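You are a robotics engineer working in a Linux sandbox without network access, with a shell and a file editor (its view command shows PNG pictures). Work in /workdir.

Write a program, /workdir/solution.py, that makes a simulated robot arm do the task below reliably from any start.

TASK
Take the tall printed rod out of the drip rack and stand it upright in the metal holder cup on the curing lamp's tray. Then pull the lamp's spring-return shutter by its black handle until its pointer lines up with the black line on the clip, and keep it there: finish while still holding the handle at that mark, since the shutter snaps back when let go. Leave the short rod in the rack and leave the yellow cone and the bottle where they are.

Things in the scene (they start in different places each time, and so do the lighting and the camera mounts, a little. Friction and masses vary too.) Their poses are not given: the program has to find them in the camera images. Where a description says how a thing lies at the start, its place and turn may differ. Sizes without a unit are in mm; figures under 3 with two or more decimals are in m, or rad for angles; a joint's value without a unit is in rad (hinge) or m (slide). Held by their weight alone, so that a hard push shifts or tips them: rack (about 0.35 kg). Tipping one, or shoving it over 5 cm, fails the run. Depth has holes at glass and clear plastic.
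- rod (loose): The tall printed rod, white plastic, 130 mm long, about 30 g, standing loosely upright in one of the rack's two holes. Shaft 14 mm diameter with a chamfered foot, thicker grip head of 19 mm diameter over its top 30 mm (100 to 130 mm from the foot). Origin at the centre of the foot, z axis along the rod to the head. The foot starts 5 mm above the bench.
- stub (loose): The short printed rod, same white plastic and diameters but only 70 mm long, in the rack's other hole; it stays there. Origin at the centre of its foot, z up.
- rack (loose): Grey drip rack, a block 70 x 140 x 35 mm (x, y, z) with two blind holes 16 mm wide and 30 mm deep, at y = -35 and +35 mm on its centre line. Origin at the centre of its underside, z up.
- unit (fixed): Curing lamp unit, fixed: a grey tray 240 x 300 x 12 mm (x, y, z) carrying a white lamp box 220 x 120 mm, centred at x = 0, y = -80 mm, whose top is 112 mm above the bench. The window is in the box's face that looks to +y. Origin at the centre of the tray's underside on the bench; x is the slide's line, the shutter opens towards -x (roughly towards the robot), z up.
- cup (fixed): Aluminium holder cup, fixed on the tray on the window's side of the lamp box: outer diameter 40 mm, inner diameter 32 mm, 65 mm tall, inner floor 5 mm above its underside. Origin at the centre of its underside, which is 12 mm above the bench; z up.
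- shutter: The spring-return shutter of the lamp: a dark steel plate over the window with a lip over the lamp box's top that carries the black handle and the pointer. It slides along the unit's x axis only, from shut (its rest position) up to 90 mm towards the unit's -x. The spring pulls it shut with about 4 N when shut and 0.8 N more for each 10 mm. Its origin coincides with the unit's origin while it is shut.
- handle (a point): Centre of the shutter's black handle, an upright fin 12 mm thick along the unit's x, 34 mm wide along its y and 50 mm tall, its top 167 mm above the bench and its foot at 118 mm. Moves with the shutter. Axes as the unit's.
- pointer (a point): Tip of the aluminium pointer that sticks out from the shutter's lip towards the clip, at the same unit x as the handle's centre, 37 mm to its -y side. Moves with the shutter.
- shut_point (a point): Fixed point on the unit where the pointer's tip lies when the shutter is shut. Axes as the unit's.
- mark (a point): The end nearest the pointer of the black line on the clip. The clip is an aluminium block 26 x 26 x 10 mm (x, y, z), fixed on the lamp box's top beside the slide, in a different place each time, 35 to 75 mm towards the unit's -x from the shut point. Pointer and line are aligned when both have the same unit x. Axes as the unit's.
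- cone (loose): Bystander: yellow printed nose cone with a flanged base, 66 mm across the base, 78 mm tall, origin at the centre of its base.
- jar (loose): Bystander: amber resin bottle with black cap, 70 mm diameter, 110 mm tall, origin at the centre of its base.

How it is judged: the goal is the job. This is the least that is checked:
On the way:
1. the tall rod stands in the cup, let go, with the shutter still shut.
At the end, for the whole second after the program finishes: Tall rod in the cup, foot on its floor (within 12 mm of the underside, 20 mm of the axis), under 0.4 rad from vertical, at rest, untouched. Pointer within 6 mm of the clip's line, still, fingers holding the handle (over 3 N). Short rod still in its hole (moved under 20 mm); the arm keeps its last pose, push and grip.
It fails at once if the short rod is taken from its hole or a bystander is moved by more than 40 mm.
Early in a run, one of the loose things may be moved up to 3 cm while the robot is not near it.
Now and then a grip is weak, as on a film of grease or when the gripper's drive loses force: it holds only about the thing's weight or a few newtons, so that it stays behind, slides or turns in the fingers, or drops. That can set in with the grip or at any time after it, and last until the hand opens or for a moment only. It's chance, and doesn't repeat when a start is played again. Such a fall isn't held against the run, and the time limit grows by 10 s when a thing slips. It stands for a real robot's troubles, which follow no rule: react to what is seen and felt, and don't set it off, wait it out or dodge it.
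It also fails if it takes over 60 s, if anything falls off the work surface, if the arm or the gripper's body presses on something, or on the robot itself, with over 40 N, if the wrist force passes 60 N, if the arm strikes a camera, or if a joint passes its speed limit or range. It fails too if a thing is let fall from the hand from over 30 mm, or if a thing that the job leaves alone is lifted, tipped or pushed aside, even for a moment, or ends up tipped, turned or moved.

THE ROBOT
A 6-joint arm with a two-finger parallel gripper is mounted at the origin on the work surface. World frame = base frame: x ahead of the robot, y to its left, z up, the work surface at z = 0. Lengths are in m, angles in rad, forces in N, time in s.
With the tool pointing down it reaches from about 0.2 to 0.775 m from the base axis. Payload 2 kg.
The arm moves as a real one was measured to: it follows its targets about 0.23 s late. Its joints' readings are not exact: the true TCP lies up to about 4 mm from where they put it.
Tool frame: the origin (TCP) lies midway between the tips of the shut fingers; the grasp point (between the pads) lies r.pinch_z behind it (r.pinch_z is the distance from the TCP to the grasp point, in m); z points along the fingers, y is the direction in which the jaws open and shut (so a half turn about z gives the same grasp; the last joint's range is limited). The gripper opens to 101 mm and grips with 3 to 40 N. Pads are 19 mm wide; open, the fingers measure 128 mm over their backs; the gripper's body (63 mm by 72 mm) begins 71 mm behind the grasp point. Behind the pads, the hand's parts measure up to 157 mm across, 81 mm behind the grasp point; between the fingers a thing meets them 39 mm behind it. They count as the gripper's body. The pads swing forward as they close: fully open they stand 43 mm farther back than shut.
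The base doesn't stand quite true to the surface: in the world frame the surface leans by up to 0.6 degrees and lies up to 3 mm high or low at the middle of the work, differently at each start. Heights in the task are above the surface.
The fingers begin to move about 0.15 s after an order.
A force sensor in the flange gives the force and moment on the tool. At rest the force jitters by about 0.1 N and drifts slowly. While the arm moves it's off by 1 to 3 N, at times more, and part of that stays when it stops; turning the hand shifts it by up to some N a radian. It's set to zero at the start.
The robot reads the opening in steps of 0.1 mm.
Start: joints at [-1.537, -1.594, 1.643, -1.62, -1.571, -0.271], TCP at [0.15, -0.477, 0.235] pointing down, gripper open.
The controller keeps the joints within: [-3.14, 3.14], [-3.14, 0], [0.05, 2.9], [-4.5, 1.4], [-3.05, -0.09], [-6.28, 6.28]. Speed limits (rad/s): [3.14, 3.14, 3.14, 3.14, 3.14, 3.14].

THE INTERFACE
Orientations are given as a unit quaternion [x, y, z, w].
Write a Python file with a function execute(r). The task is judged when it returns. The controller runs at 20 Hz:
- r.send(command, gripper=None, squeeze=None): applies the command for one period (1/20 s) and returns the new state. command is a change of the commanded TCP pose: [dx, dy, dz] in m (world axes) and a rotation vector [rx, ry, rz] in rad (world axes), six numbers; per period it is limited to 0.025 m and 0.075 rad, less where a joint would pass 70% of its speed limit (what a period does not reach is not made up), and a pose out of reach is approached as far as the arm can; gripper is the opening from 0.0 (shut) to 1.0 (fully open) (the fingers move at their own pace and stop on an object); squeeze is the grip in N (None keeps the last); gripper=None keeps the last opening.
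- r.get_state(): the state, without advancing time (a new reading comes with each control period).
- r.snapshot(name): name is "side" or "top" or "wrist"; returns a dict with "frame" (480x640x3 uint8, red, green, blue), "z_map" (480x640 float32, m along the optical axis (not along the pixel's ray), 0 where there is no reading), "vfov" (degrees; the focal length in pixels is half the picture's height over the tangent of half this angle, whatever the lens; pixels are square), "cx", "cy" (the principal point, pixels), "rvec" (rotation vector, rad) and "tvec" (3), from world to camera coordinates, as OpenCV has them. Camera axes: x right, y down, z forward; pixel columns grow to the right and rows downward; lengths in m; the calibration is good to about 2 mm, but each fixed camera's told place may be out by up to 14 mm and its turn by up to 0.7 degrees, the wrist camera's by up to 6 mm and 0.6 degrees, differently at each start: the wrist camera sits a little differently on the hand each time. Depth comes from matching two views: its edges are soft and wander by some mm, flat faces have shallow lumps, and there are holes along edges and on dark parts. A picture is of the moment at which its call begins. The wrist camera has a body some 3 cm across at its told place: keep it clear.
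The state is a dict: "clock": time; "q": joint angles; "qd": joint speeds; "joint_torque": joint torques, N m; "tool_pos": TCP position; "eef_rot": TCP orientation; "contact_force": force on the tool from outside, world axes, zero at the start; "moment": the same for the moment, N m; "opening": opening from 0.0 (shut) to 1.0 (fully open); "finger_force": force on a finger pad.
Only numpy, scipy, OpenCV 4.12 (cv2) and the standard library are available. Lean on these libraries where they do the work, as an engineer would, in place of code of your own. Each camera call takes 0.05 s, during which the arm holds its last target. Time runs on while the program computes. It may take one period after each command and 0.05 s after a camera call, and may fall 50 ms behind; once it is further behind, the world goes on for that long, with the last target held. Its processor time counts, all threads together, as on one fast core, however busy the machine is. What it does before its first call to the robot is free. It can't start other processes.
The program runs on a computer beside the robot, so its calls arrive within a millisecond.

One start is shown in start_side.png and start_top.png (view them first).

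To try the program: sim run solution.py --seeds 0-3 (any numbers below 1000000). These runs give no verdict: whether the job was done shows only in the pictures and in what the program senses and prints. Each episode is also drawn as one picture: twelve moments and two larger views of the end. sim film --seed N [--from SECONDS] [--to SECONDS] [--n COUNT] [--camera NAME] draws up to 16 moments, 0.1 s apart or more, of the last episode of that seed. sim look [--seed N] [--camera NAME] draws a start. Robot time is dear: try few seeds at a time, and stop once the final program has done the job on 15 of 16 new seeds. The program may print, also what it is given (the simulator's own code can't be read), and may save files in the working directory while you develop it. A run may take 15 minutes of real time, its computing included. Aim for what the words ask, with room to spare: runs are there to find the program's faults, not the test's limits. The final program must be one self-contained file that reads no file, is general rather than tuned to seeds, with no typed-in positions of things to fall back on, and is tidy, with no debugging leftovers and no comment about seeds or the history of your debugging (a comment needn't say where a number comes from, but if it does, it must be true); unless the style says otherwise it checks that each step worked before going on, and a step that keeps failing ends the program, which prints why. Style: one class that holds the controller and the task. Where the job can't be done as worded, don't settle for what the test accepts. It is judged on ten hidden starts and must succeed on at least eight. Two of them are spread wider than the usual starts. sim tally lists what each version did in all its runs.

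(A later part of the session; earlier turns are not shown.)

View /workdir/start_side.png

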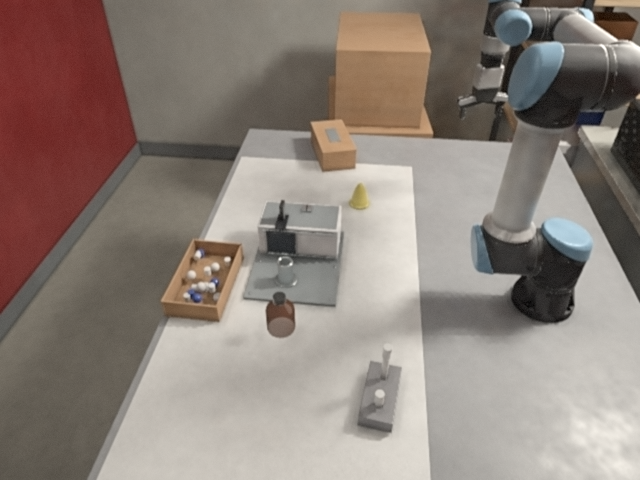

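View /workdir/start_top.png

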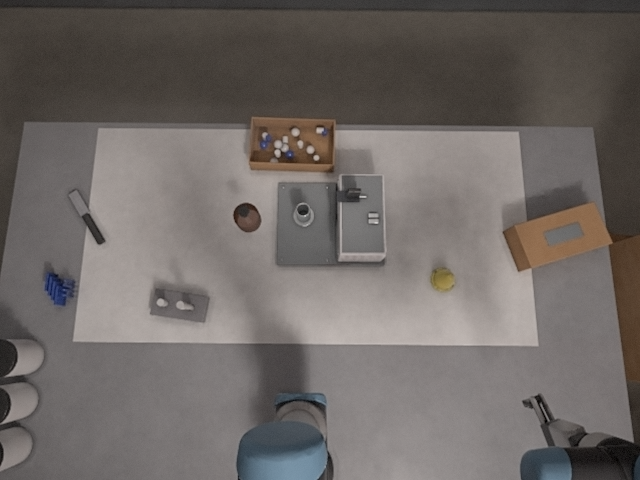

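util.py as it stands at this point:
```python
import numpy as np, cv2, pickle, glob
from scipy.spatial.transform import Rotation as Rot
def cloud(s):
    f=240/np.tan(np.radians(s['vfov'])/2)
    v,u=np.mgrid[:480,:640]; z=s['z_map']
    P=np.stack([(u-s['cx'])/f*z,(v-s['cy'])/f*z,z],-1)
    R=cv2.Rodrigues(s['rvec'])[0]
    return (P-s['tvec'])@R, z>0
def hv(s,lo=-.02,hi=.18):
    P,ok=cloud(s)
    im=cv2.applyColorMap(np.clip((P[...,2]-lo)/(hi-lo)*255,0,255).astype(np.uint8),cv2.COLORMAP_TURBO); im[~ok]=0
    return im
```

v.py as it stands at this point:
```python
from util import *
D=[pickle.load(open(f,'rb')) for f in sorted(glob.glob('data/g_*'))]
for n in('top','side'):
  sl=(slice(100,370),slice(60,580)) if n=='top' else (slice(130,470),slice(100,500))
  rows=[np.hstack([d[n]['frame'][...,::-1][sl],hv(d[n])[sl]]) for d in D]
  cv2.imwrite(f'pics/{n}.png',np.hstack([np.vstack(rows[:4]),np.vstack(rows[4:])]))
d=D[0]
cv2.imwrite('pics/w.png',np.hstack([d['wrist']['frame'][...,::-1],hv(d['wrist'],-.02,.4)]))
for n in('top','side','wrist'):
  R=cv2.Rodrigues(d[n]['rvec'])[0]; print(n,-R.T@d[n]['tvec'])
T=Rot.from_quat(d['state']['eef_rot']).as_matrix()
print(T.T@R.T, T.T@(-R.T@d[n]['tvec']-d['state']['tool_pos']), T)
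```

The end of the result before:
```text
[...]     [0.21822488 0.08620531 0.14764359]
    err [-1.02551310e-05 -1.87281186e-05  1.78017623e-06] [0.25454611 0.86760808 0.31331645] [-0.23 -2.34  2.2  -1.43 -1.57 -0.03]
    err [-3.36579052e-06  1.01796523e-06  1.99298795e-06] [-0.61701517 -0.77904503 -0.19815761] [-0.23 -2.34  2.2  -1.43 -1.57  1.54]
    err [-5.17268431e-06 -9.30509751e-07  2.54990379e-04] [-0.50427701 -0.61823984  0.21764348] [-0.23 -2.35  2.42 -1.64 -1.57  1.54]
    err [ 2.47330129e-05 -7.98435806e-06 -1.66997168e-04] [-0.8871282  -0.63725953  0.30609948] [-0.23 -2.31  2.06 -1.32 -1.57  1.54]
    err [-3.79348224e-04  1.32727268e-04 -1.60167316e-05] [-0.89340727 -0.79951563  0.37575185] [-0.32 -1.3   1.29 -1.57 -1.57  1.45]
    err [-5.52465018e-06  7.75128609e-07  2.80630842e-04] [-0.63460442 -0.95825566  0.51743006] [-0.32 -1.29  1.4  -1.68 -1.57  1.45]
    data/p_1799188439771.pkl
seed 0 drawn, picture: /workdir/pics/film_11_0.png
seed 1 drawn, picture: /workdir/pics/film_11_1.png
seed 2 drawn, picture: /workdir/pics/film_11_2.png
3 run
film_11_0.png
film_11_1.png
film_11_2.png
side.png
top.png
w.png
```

```bash
cd /workdir; cat > v.py <<'E'
from util import *
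D=pickle.load(open('data/p_1799188443077.pkl','rb'))
def sheet(ns,fn):
  t=[np.hstack([D[n]['frame'][...,::-1],hv(D[n],0,.3)]) for n in ns]
  cv2.imwrite(fn,np.vstack(t))
sheet(['g0.00','handle','cup2'],'pics/a.png')
sheet(['rodc','lift','over2'],'pics/b.png')
for s,c in D['log'][:100:2]: print(round(s['clock'],2),round(s['opening'],3),round(s['finger_force'],1),end=' | ')
t=D['pre']['state']['clock']
for s,c in D['log']:
  if t<s['clock']<t+3: print(round(s['clock'],2),round(s['opening'],3),round(s['finger_force'],1),s['contact_force'].round(1),s['tool_pos'].round(4),c[2].round(4))
E
python3 v.py
```

View /workdir/pics/a.png

View /workdir/pics/b.png

```text
0.15 1.0 0.0 | 0.25 1.0 0.0 | 0.35 0.938 0.0 | 0.45 0.841 0.0 | 0.55 0.714 0.0 | 0.65 0.7 0.0 | 0.75 0.7 0.0 | 0.85 0.7 0.0 | 0.95 0.7 0.0 | 1.05 0.7 0.0 | 1.2 0.7 0.0 | 1.3 0.7 0.0 | 1.4 0.587 0.0 | 1.5 0.462 0.0 | 1.6 0.45 0.0 | 1.7 0.45 0.0 | 1.8 0.45 0.0 | 1.9 0.45 0.0 | 2.0 0.45 0.0 | 2.1 0.45 0.0 | 2.25 0.45 0.0 | 2.35 0.45 0.0 | 2.45 0.337 0.0 | 2.55 0.211 0.0 | 2.65 0.19 0.0 | 2.75 0.19 0.0 | 2.85 0.19 0.0 | 2.95 0.19 0.0 | 3.05 0.19 0.0 | 3.15 0.19 0.0 | 3.3 0.19 0.0 | 3.4 0.19 0.0 | 3.5 0.077 0.0 | 3.6 0.0 0.0 | 3.7 -0.0 0.0 | 3.8 -0.0 0.0 | 3.9 -0.0 0.0 | 4.0 -0.0 0.0 | 4.1 -0.0 0.0 | 4.2 -0.0 0.0 | 4.35 -0.0 0.0 | 4.45 -0.0 0.0 | 4.55 0.113 0.0 | 4.65 0.239 0.0 | 4.75 0.364 0.0 | 4.85 0.45 0.0 | 4.95 0.45 0.0 | 5.05 0.45 0.0 | 5.15 0.45 0.0 | 5.25 0.45 0.0 | 20.4 0.45 0.0 [-0.4 -0.3  0. ] [0.5605 0.3736 0.1051] 0.105
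20.45 0.45 0.0 [ 0.1  0.2 -0.1] [0.5605 0.3736 0.1051] 0.105
20.5 0.45 0.0 [-0.1  0.1  0.1] [0.5605 0.3736 0.105 ] 0.105
20.55 0.4 0.0 [-0.1 -0.1 -0.2] [0.5605 0.3736 0.105 ] 0.105
20.6 0.337 0.0 [-0.3  0.3 -0.1] [0.5605 0.3736 0.105 ] 0.105
20.65 0.275 0.0 [-0.1 -0.  -0.2] [0.5605 0.3736 0.105 ] 0.105
20.7 0.211 0.0 [-0.   0.1  0.2] [0.5605 0.3736 0.105 ] 0.105
20.75 0.175 16.7 [-2.3 -0.7  3.5] [0.5604 0.3736 0.1051] 0.105
20.8 0.174 17.0 [-1.1 -0.6  2.6] [0.5605 0.3736 0.1052] 0.105
20.85 0.174 17.0 [-1.3 -0.5  2.8] [0.5605 0.3736 0.1052] 0.105
20.9 0.174 17.0 [-1.  -0.8  2.9] [0.5605 0.3736 0.1052] 0.105
20.95 0.174 17.0 [-1.2 -0.8  2.7] [0.5605 0.3736 0.1052] 0.105
21.0 0.174 17.0 [-1.2 -0.6  3. ] [0.5605 0.3736 0.1052] 0.105
21.05 0.174 17.0 [-1.2 -0.5  2.9] [0.5605 0.3736 0.1052] 0.105
21.1 0.174 17.0 [-1.2 -0.5  2.9] [0.5605 0.3736 0.1052] 0.105
21.15 0.174 17.0 [-1.2 -0.5  2.6] [0.5605 0.3736 0.1052] 0.105
21.2 0.174 17.0 [-1.1 -0.3  3. ] [0.5605 0.3736 0.1052] 0.105
21.25 0.174 17.0 [-0.8 -0.5  2.8] [0.5605 0.3736 0.1052] 0.105
21.3 0.174 17.0 [-1.3 -0.5  2.9] [0.5605 0.3736 0.1052] 0.105
21.35 0.174 17.0 [-1.3 -0.4  2.8] [0.5605 0.3736 0.1052] 0.105
21.45 0.174 17.0 [-1.2 -0.4  2.9] [0.5605 0.3736 0.1052] 0.1054
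21.5 0.174 17.0 [-1.4 -0.5  2.7] [0.5605 0.3736 0.1052] 0.1066
21.55 0.174 17.1 [-1.  -0.1  1. ] [0.5604 0.3736 0.1053] 0.1085
21.6 0.174 17.3 [-1.1 -0.6 -0.7] [0.5603 0.3736 0.1055] 0.1112
21.65 0.174 17.3 [-0.5  0.1 -0.5] [0.5603 0.3736 0.1063] 0.1147
21.7 0.174 17.3 [-0.5 -0.4 -0.2] [0.5603 0.3736 0.1076] 0.1188
21.75 0.174 17.3 [-0.3 -0.5 -0.7] [0.5603 0.3736 0.1095] 0.1235
21.8 0.174 17.2 [ 0.1  0.4 -0.3] [0.5604 0.3736 0.112 ] 0.1288
21.85 0.174 17.2 [-0.  -0.6 -0.1] [0.5604 0.3736 0.1152] 0.1346
21.9 0.174 17.2 [-1.4 -0.8 -0.5] [0.5604 0.3736 0.119 ] 0.1409
21.95 0.174 17.2 [ 0.2  0.1 -1.4] [0.5605 0.3736 0.1233] 0.1475
22.0 0.174 17.2 [-0.4 -0.1 -1.3] [0.5605 0.3736 0.1283] 0.1544
22.05 0.174 17.2 [ 0.7 -0.9 -0.6] [0.5606 0.3736 0.1337] 0.1616
22.1 0.174 17.2 [ 0.3  0.7 -0.5] [0.5606 0.3737 0.1396] 0.1688
22.15 0.174 17.2 [ 0.4  0.4 -1.4] [0.5607 0.3737 0.1459] 0.1762
22.2 0.174 17.2 [ 0.1 -0.2 -0.3] [0.5607 0.3737 0.1524] 0.1834
22.25 0.174 17.2 [ 1.4  0.2 -0.5] [0.5607 0.3737 0.1592] 0.1906
22.3 0.174 17.2 [ 0.8  0.1 -0.3] [0.5608 0.3737 0.1662] 0.1975
22.35 0.174 17.2 [-0.8 -0.9  0.2] [0.5608 0.3737 0.1732] 0.2041
22.4 0.174 17.2 [-0.4  0.6 -0.6] [0.5608 0.3737 0.1802] 0.2104
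22.45 0.174 17.2 [ 0.5 -0.3 -0.4] [0.5608 0.3738 0.1872] 0.2162
22.5 0.174 17.2 [-1.2 -0.7  0.1] [0.5609 0.3738 0.1939] 0.2215
22.55 0.174 17.2 [ 0.1 -0.1 -0.9] [0.5608 0.3738 0.2004] 0.2262
22.6 0.174 17.2 [0.3 0.9 0.4] [0.5608 0.3738 0.2066] 0.2303
22.65 0.174 17.2 [-0.7 -1.1  0.6] [0.5608 0.3737 0.2124] 0.2338
22.7 0.174 17.2 [-0.4 -1.4 -0.1] [0.5608 0.3737 0.2177] 0.2365
22.75 0.174 17.2 [ 0.6 -0.6 -0.4] [0.5608 0.3737 0.2224] 0.2384
22.8 0.174 17.2 [-0.6  0.5 -0.1] [0.5607 0.3737 0.2266] 0.2396
22.85 0.174 17.2 [ 0.5  0.3 -0.3] [0.5607 0.3737 0.2302] 0.24
22.9 0.174 17.2 [0.5 0.1 0.1] [0.5607 0.3737 0.2331] 0.24
22.95 0.174 17.2 [0.4 0.6 0.7] [0.5606 0.3737 0.2352] 0.24
23.0 0.174 17.2 [-0.2  0.2  0.1] [0.5606 0.3737 0.2368] 0.24
23.05 0.174 17.2 [-0.3  0.5 -0.8] [0.5606 0.3736 0.2379] 0.24
23.1 0.174 17.2 [-0.6  0.4 -0.8] [0.5605 0.3736 0.2386] 0.24
23.15 0.174 17.2 [-0.5  0.  -0.3] [0.5605 0.3736 0.2391] 0.24
23.2 0.174 17.2 [ 0.1  0.4 -0.4] [0.5605 0.3736 0.2394] 0.24
23.25 0.174 17.2 [-0.1 -0.1 -0.3] [0.5605 0.3736 0.2396] 0.24
```

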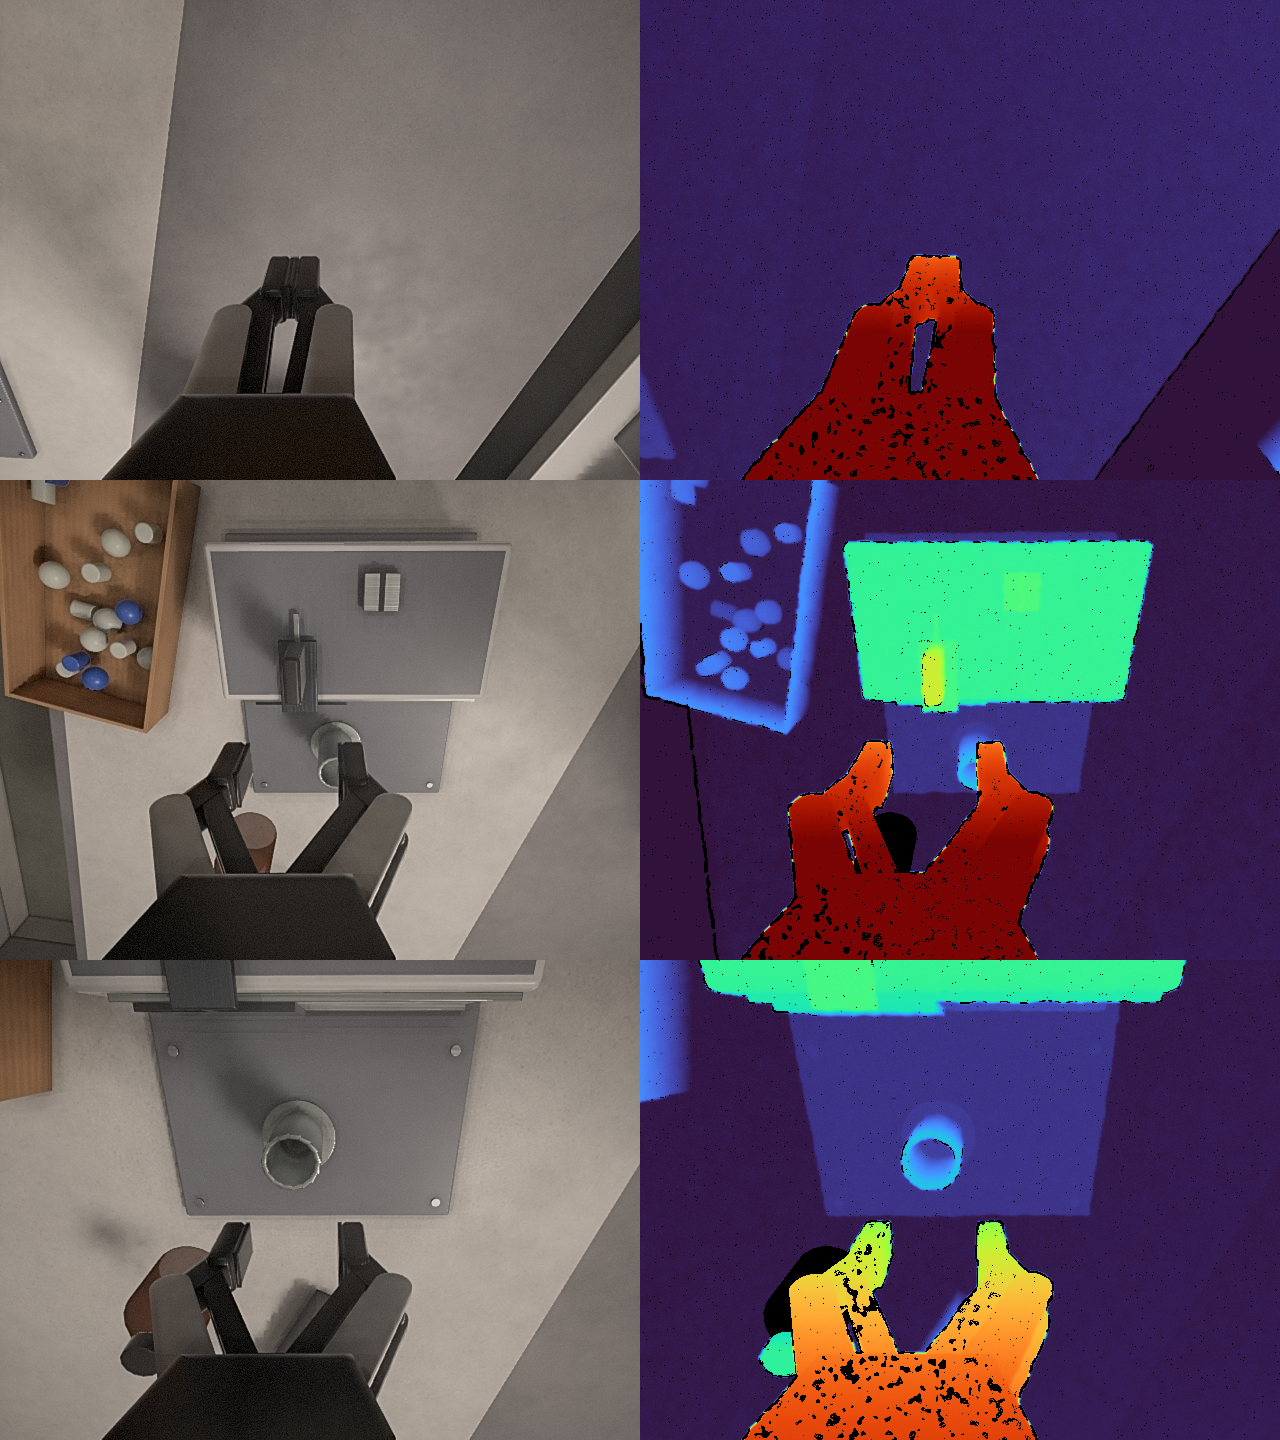

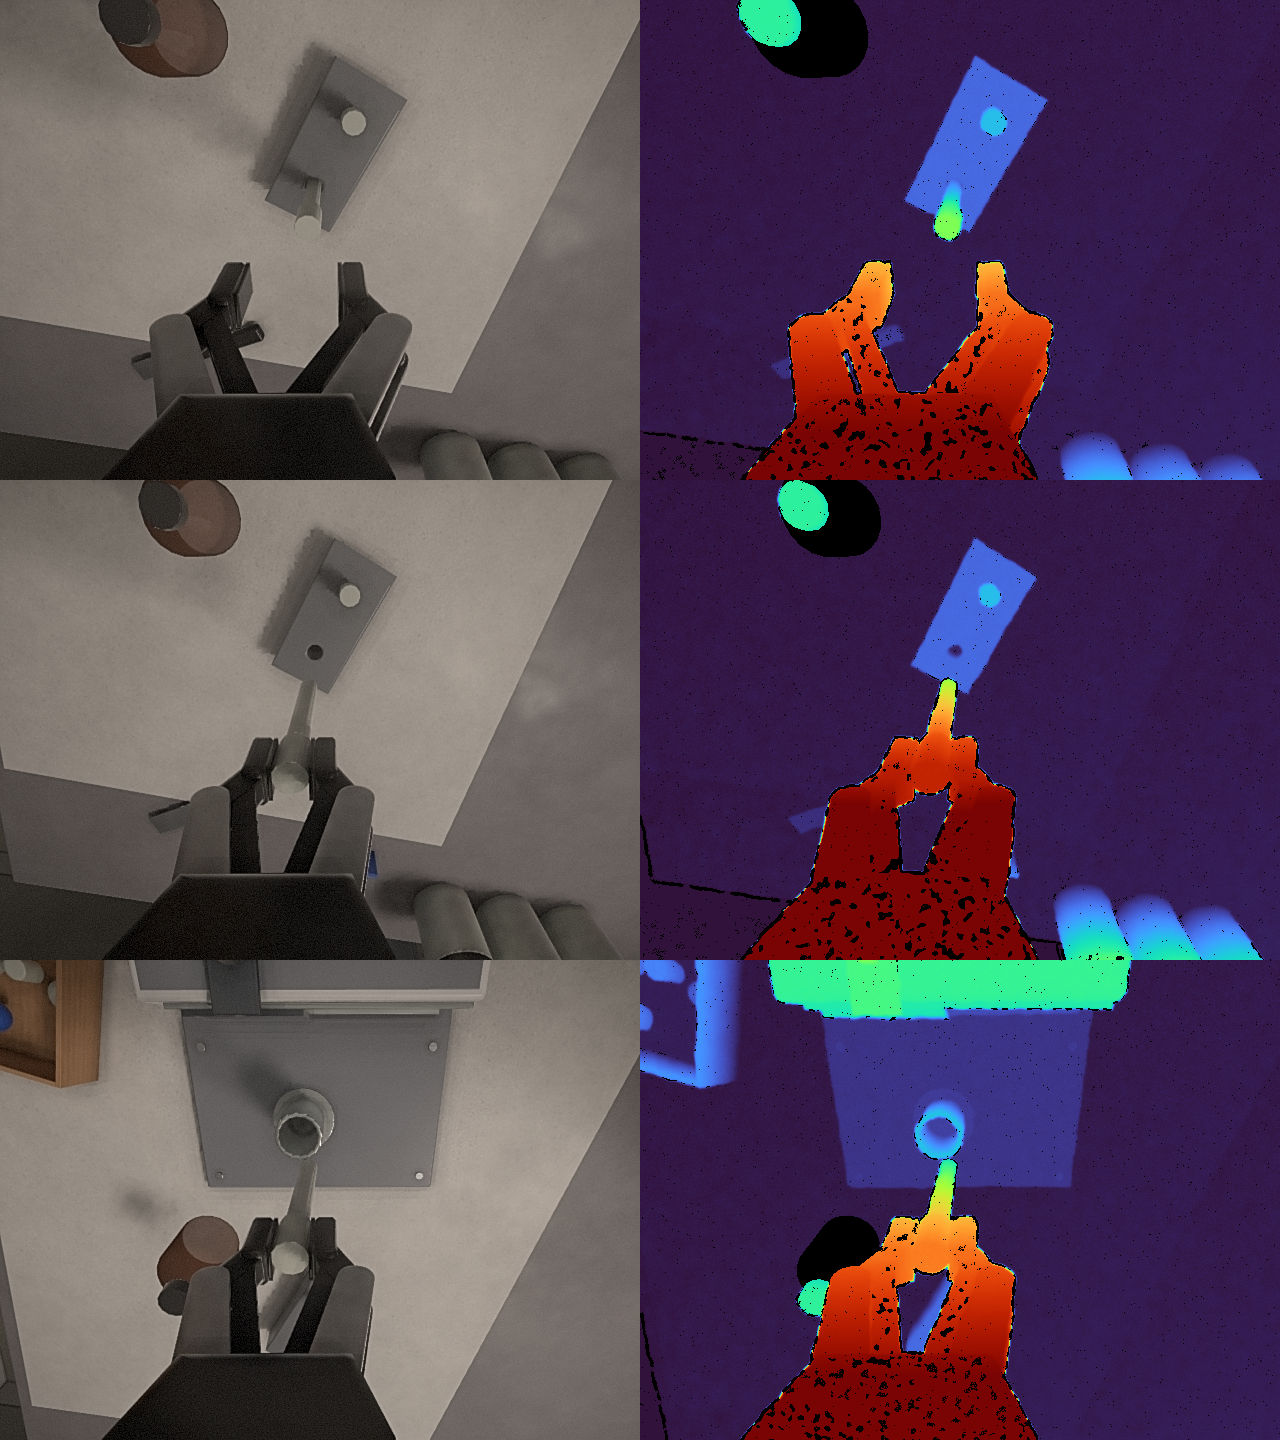

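```bash
cd /workdir; cat > v.py <<'E'
from util import *
def tool(s):
  P,ok=cloud(s);st=s['state'];return (P-st['tool_pos'])@Rot.from_quat(st['eef_rot']).as_matrix(),ok
def sc(A,B,ra,rb,k=3000):
  im=np.full((int((rb[1]-rb[0])*k),int((ra[1]-ra[0])*k),3),255,np.uint8)
  for g in np.arange(-.3,.3,.01):
    c=(0,0,255) if abs(g)<1e-6 else (220,220,220)
    cv2.line(im,(int((g-ra[0])*k),0),(int((g-ra[0])*k),2000),c);cv2.line(im,(0,int((g-rb[0])*k)),(2000,int((g-rb[0])*k)),c)
  u=((A-ra[0])*k).astype(int);v=((B-rb[0])*k).astype(int);m=(u>=0)&(v>=0)&(u<im.shape[1])&(v<im.shape[0]);im[v[m],u[m]]=0;return im
Ds=[pickle.load(open(f,'rb')) for f in sorted(glob.glob('data/p_*'))]
for D in Ds:
  for n in('open','g0.70','g0.45','handle','cup','g0.19','g0.00'):
    T,ok=tool(D[n]);Q=T[ok&(abs(T[...,0])<.03)&(abs(T[...,1])<.08)&(T[...,2]<.02)&(T[...,2]>-.08)]
    o=[]
    tip=np.percentile(Q[:,2],99.5); Q=Q[(Q[:,2]>tip-.018)&(Q[:,2]<tip-.003)]
    for q in(Q[Q[:,1]<0],Q[Q[:,1]>0]):
      x=np.percentile(q[:,0],75);q=q[q[:,0]>x-.003];o+=[np.median(q[:,0]),*np.percentile(q[:,1],[2,98])]
    print(n,round(tip*1e3,1),(np.array(o)*1e3).round(1))
  for n in('open','handle','cup','rodc','rod90'):
    P,ok=cloud(D[n]);Q=P[ok&(abs(P[...,2])<.02)][::7]; A=np.c_[Q[:,:2]-[.55,0],np.ones(len(Q))]; k=np.ones(len(Q),bool)
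    for t in(.008,.005,.003,.002,.002,.002):
        c=np.linalg.lstsq(A[k],Q[k,2],rcond=None)[0]; k=abs(A@c-Q[:,2])<t
    print(n,(c*1e3).round(1),k.mean().round(2),(A@c-Q[:,2])[k].std())
D=Ds[2];ims=[]
for n in ('rodc','rod90','rod'):
  P,ok=cloud(D[n]);m=ok&(np.linalg.norm(P[...,:2]-[.56,.374],axis=-1)<.05)&(P[...,2]>.11)&(P[...,2]<.15)
  z=np.percentile(P[m][:,2],90);m&=P[...,2]>z-.003;print(n,P[m].mean(0))
for n in('open','g0.45','lift'):
  T,ok=tool(D[n]);Q=T[ok&(abs(T[...,1])<.085)]
  ims.append(np.hstack([sc(Q[:,0],Q[:,2],(-.03,.05),(-.13,.12)),sc(Q[:,1],Q[:,2],(-.075,.075),(-.13,.12))]))
cv2.imwrite('pics/a.png',np.hstack(ims))
cv2.imwrite('pics/b.png',np.hstack([cv2.resize(np.vstack([D['handle2']['frame'][60:300,220:440,::-1],hv(D['handle2'],.105,.135)[60:300,220:440]]),None,fx=2.5,fy=2.5) for D in Ds]))
E
python3 v.py
```

View /workdir/pics/a.png

View /workdir/pics/b.png

```text
open -22.3 [ -6.7 -72.4 -52.3  -1.   54.9  67.4]
g0.70 -7.5 [  5.2 -46.3 -33.3   5.2  37.1  48.9]
g0.45 -0.5 [  5.7 -33.5 -21.2   5.7  25.2  36.5]
handle 0.3 [  5.8 -33.5 -21.    5.5  25.   36.7]
cup -0.2 [  5.9 -32.9 -21.4   5.8  24.6  37.1]
g0.19 5.9 [  5.1 -20.4  -8.    5.5  12.2  23.8]
g0.00 -1.1 [  6.  -10.6  -0.2   5.6   0.3  14.4]
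open [-2.1  2.2 -1. ] 0.93 0.0008157584818127709
handle [-0.6  5.9  2.6] 0.86 0.0008081262584049319
cup [0.3 6.6 3. ] 0.72 0.0008102538734236195
rodc [0.3 7.3 3.5] 0.97 0.0007736374434743242
rod90 [4.3 0.9 5.4] 0.98 0.000783635045522449
open -24.8 [ -0.9 -70.  -52.5  -1.9  54.8  62.4]
g0.70 -7.1 [  4.4 -49.2 -33.    6.7  38.2  49.7]
g0.45 0.4 [  7.2 -32.5 -20.9   6.3  25.   37.2]
handle -0.9 [  7.  -33.4 -20.6   7.1  25.5  36.6]
cup -1.7 [  7.2 -32.6 -20.8   7.3  26.   37.3]
g0.19 3.7 [  6.8 -19.4  -7.5   7.   12.5  24.2]
g0.00 -1.1 [  7.4 -10.2  -0.1   7.1   0.4  14.4]
open [ 8.7  7.  13.7] 0.94 0.0008148341189568276
handle [12.7  4.3  8.9] 0.88 0.0008242550290343189
cup [12.5  4.8  8.8] 0.8 0.0008058608459244071
rodc [12.4  5.  15.2] 0.97 0.0007772743586598177
rod90 [ 2.6 13.8 10.9] 0.98 0.0007704443319999825
open -23.5 [ -4.6 -79.  -57.9  -3.4  49.   64.8]
g0.70 -3.2 [  4.3 -54.3 -39.6   4.8  31.8  45.6]
g0.45 0.7 [  7.2 -38.2 -26.4   7.5  20.   30.6]
handle 0.4 [  7.1 -38.8 -26.2   7.1  20.   31.1]
cup -3.0 [  7.4 -39.2 -26.3   7.4  19.9  31. ]
g0.19 3.9 [  7.4 -25.6 -13.5   7.7   7.1  18.5]
g0.00 -2.0 [  7.4 -15.4  -0.4   7.7   0.3   9.2]
open [-5.3 -0.4  4.6] 0.94 0.000806580032571672
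handle [-1.7  1.   2.8] 0.78 0.0008504809203032708
cup [-2.3  1.6  2.9] 0.79 0.0007888353727068661
rodc [-2.5  2.4  2. ] 0.97 0.0007843973984675163
rod90 [-7.   2.4  2.1] 0.84 0.0007807202313544799
rodc [0.5603944  0.37366755 0.13724808]
rod90 [0.55522949 0.37403803 0.13700739]
rod [0.56065709 0.37352874 0.13713583]
```

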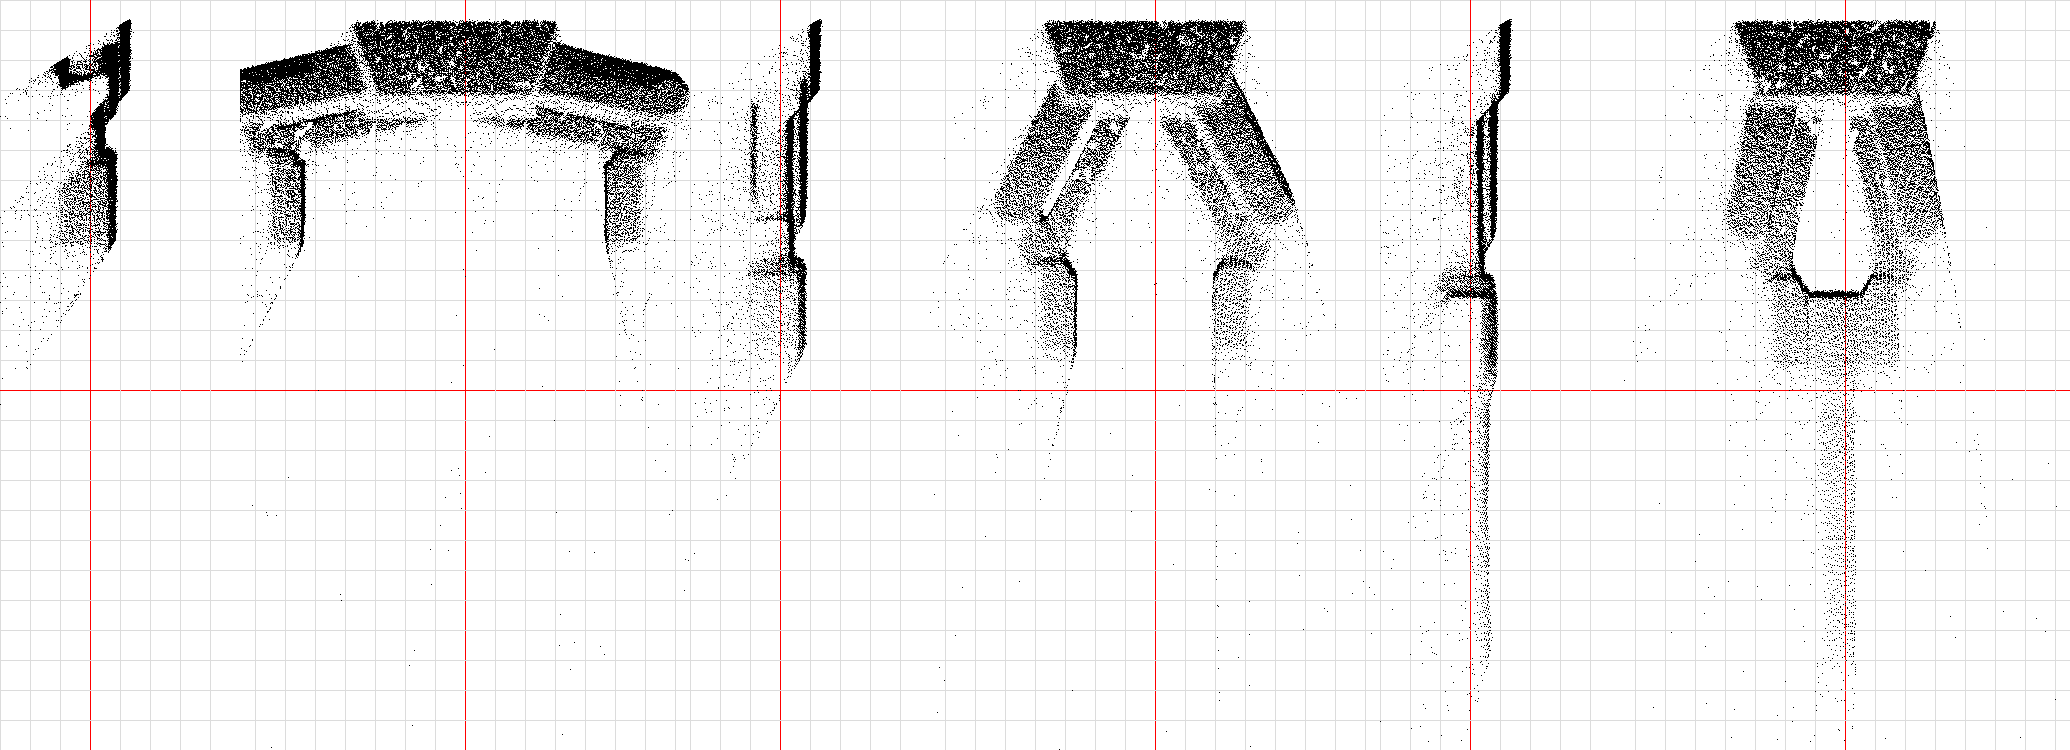

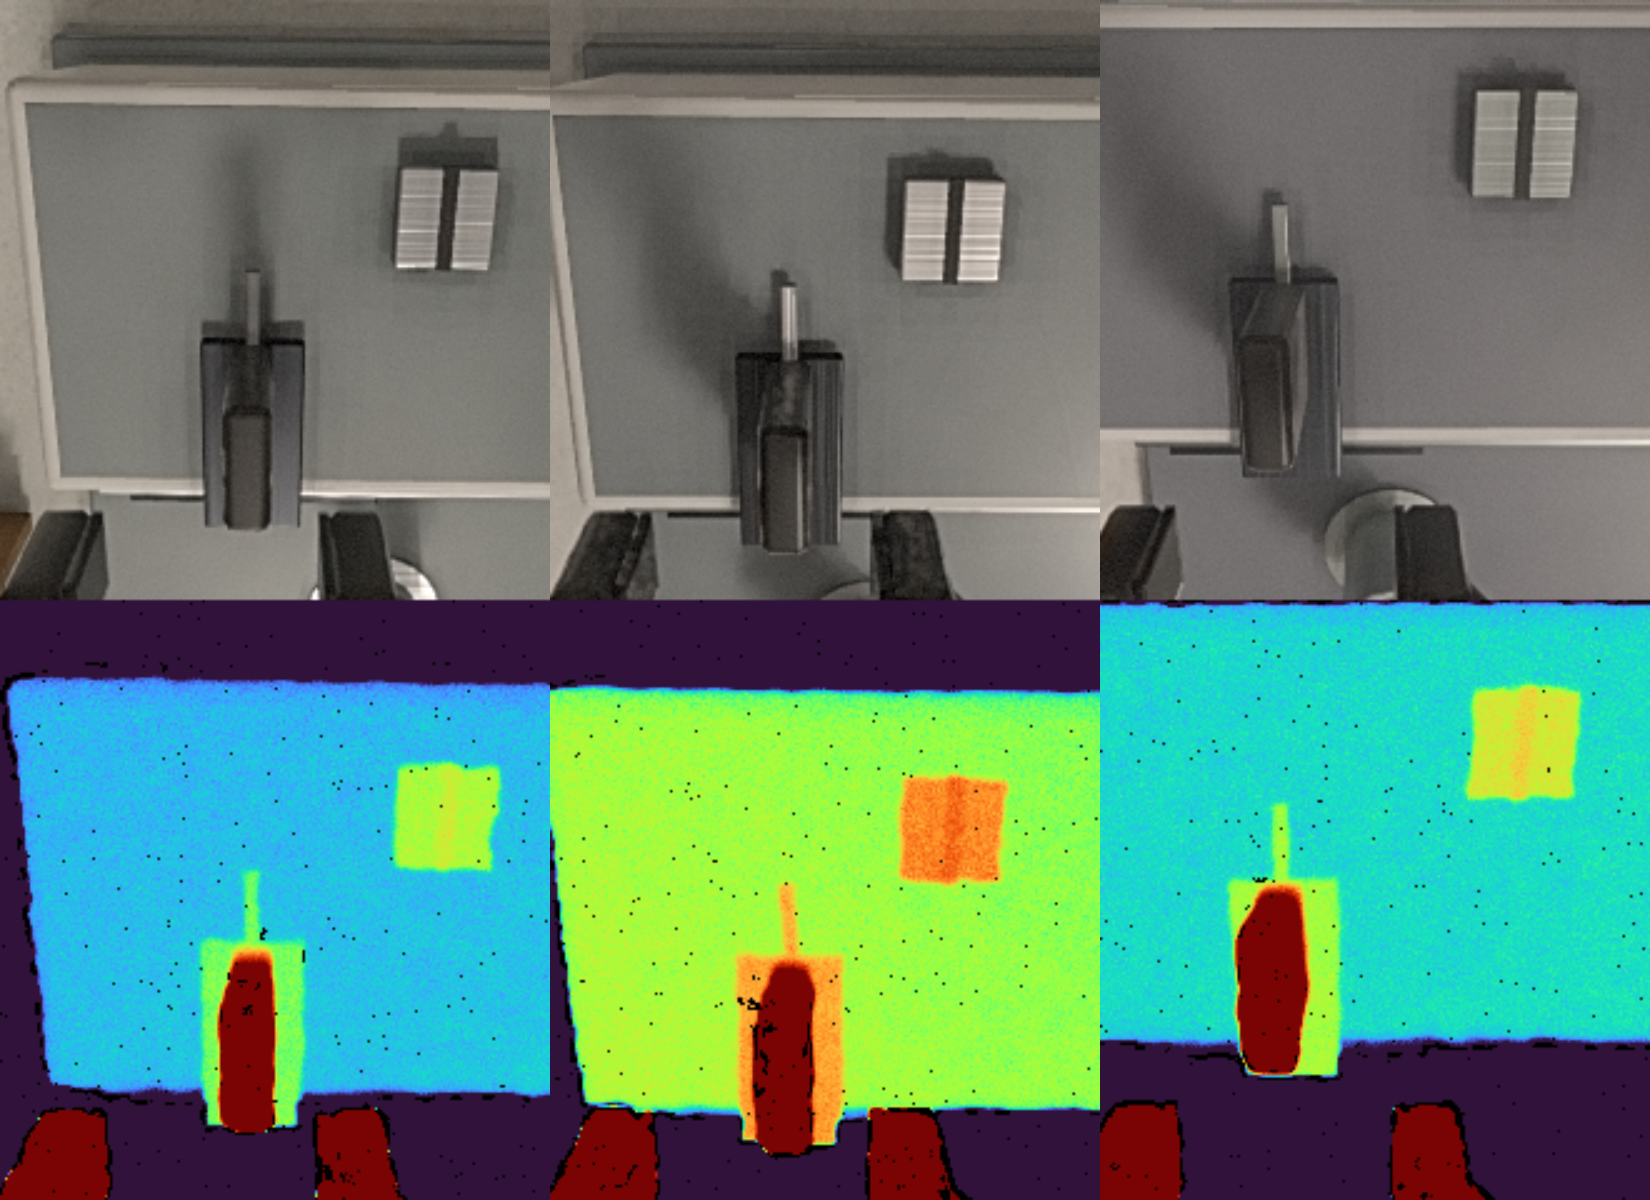

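```bash
cd /workdir; cat > v.py <<'E'
from util import *
Ds=[pickle.load(open(f,'rb')) for f in sorted(glob.glob('data/p_*'))]
def fk(q):
  T=np.diag([-1.,-1,1,1])
  for t,d,a,al in zip(q,(.1625,0,0,.1333,.0997,.0996),(0,-.425,-.3922,0,0,0),(1,0,0,1,-1,0)):
    c,s,ca,sa=np.cos(t),np.sin(t),np.cos(al*np.pi/2),np.sin(al*np.pi/2)
    T=T@np.array([[c,-s*ca,s*sa,a*c],[s,c*ca,-c*sa,a*s],[0,sa,ca,d],[0,0,0,1]])
  return T
for s,_ in Ds[0]['log'][::80]:
  T=fk(s['q']);print((T[:3,:3].T@(s['tool_pos']-T[:3,3])).round(4),(Rot.from_matrix(T[:3,:3]).inv()*Rot.from_quat(s['eef_rot'])).as_rotvec().round(4))
def cal(s,st):
  P,ok=cloud(s);T=(P-st['tool_pos'])@Rot.from_quat(st['eef_rot']).as_matrix()
  z=s['z_map'];k=np.ones((3,3));ok&=cv2.dilate(z,k)-cv2.erode(np.where(ok,z,9).astype('f'),k)<.012
  w=st['opening']*.101;back=.055*(.998-np.sqrt(1-(.058+w/.11)**2))
  Q=T[ok]+[0,0,back];Q=Q[(abs(Q[:,0])<.03)&(abs(abs(Q[:,1])-w/2)<.025)&(Q[:,2]<.02)&(Q[:,2]>-.025)]
  o=[]
  for q in(Q[Q[:,1]<0],Q[Q[:,1]>0]):
      x=np.percentile(q[:,0],75);q=q[q[:,0]>x-.002];o+=[[x,np.percentile(q[:,1],[5,95]).mean(),np.percentile(q[:,2],98)]]
  return (np.mean(o,0)*1e3).round(1)
for D in Ds: print([cal(D[n],D[n]['state']) for n in('open','g0.70','g0.45','handle','cup','rod','g0.19')])
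G=[pickle.load(open(f,'rb')) for f in sorted(glob.glob('data/g_*'))]
c=np.array([cal(d['wrist'],d['state']) for d in G]);print(c,c.mean(0))
a=G[2]['top']['z_map'];b=Ds[1]['top']['z_map'];m=(a>0)&(b>0);print(np.percentile(abs(a-b)[130:340,100:500][m[130:340,100:500]],[50,90,99]))
E
python3 v.py
```

```text
[-0.0006 -0.0003  0.2334] [ 0.      0.     -1.5708]
[-0.0006 -0.0003  0.2334] [ 0.      0.     -1.5708]
[-0.0003  0.0006  0.2334] [ 0.     -0.     -1.5708]
[-2.000e-04  7.000e-04  2.334e-01] [ 0.      0.     -1.5708]
[-7.000e-04 -1.000e-04  2.334e-01] [ 0.     -0.     -1.5708]
[-1.000e-04  7.000e-04  2.334e-01] [ 0.     -0.     -1.5708]
[-2.000e-04  7.000e-04  2.334e-01] [ 0.     -0.     -1.5708]
[array([ 5.9,  1.7, -5.2]), array([ 5.9,  1.7, -5.8]), array([ 6.1,  2. , -6.3]), array([ 6.1,  2.1, -6.4]), array([ 6.1,  2. , -6.4]), array([ 6.1,  2.1, -6. ]), array([ 6. ,  2.1, -6.7])]
[array([ 7.5,  2.6, -7.4]), array([ 7.6,  2.5, -9. ]), array([ 7.7,  2.4, -9.4]), array([ 7.8,  2.4, -9.1]), array([ 7.7,  2.6, -8.9]), array([ 7.8,  2.4, -9.3]), array([ 7.5,  2.5, -8.9])]
[array([ 7.7, -3.2, -6.6]), array([ 7.9, -3.3, -7.1]), array([ 7.9, -3.3, -7.1]), array([ 7.8, -3.2, -6.7]), array([ 7.8, -3.6, -7. ]), array([ 7.8, -3.2, -7.4]), array([ 8. , -3. , -6.8])]
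[[10.8  0.9 -7.6]
 [ 5.8  1.7 -5.3]
 [ 7.4  2.7 -7.7]
 [ 7.7 -3.3 -6.2]
 [13.7  2.2 -2.1]
 [10.3  0.8 -0.4]
 [10.8  2.6 -9.8]
 [10.3 -0.9 -6.9]] [ 9.6     0.8375 -5.75  ]
[0.00254714 0.00637619 0.01118134]
```

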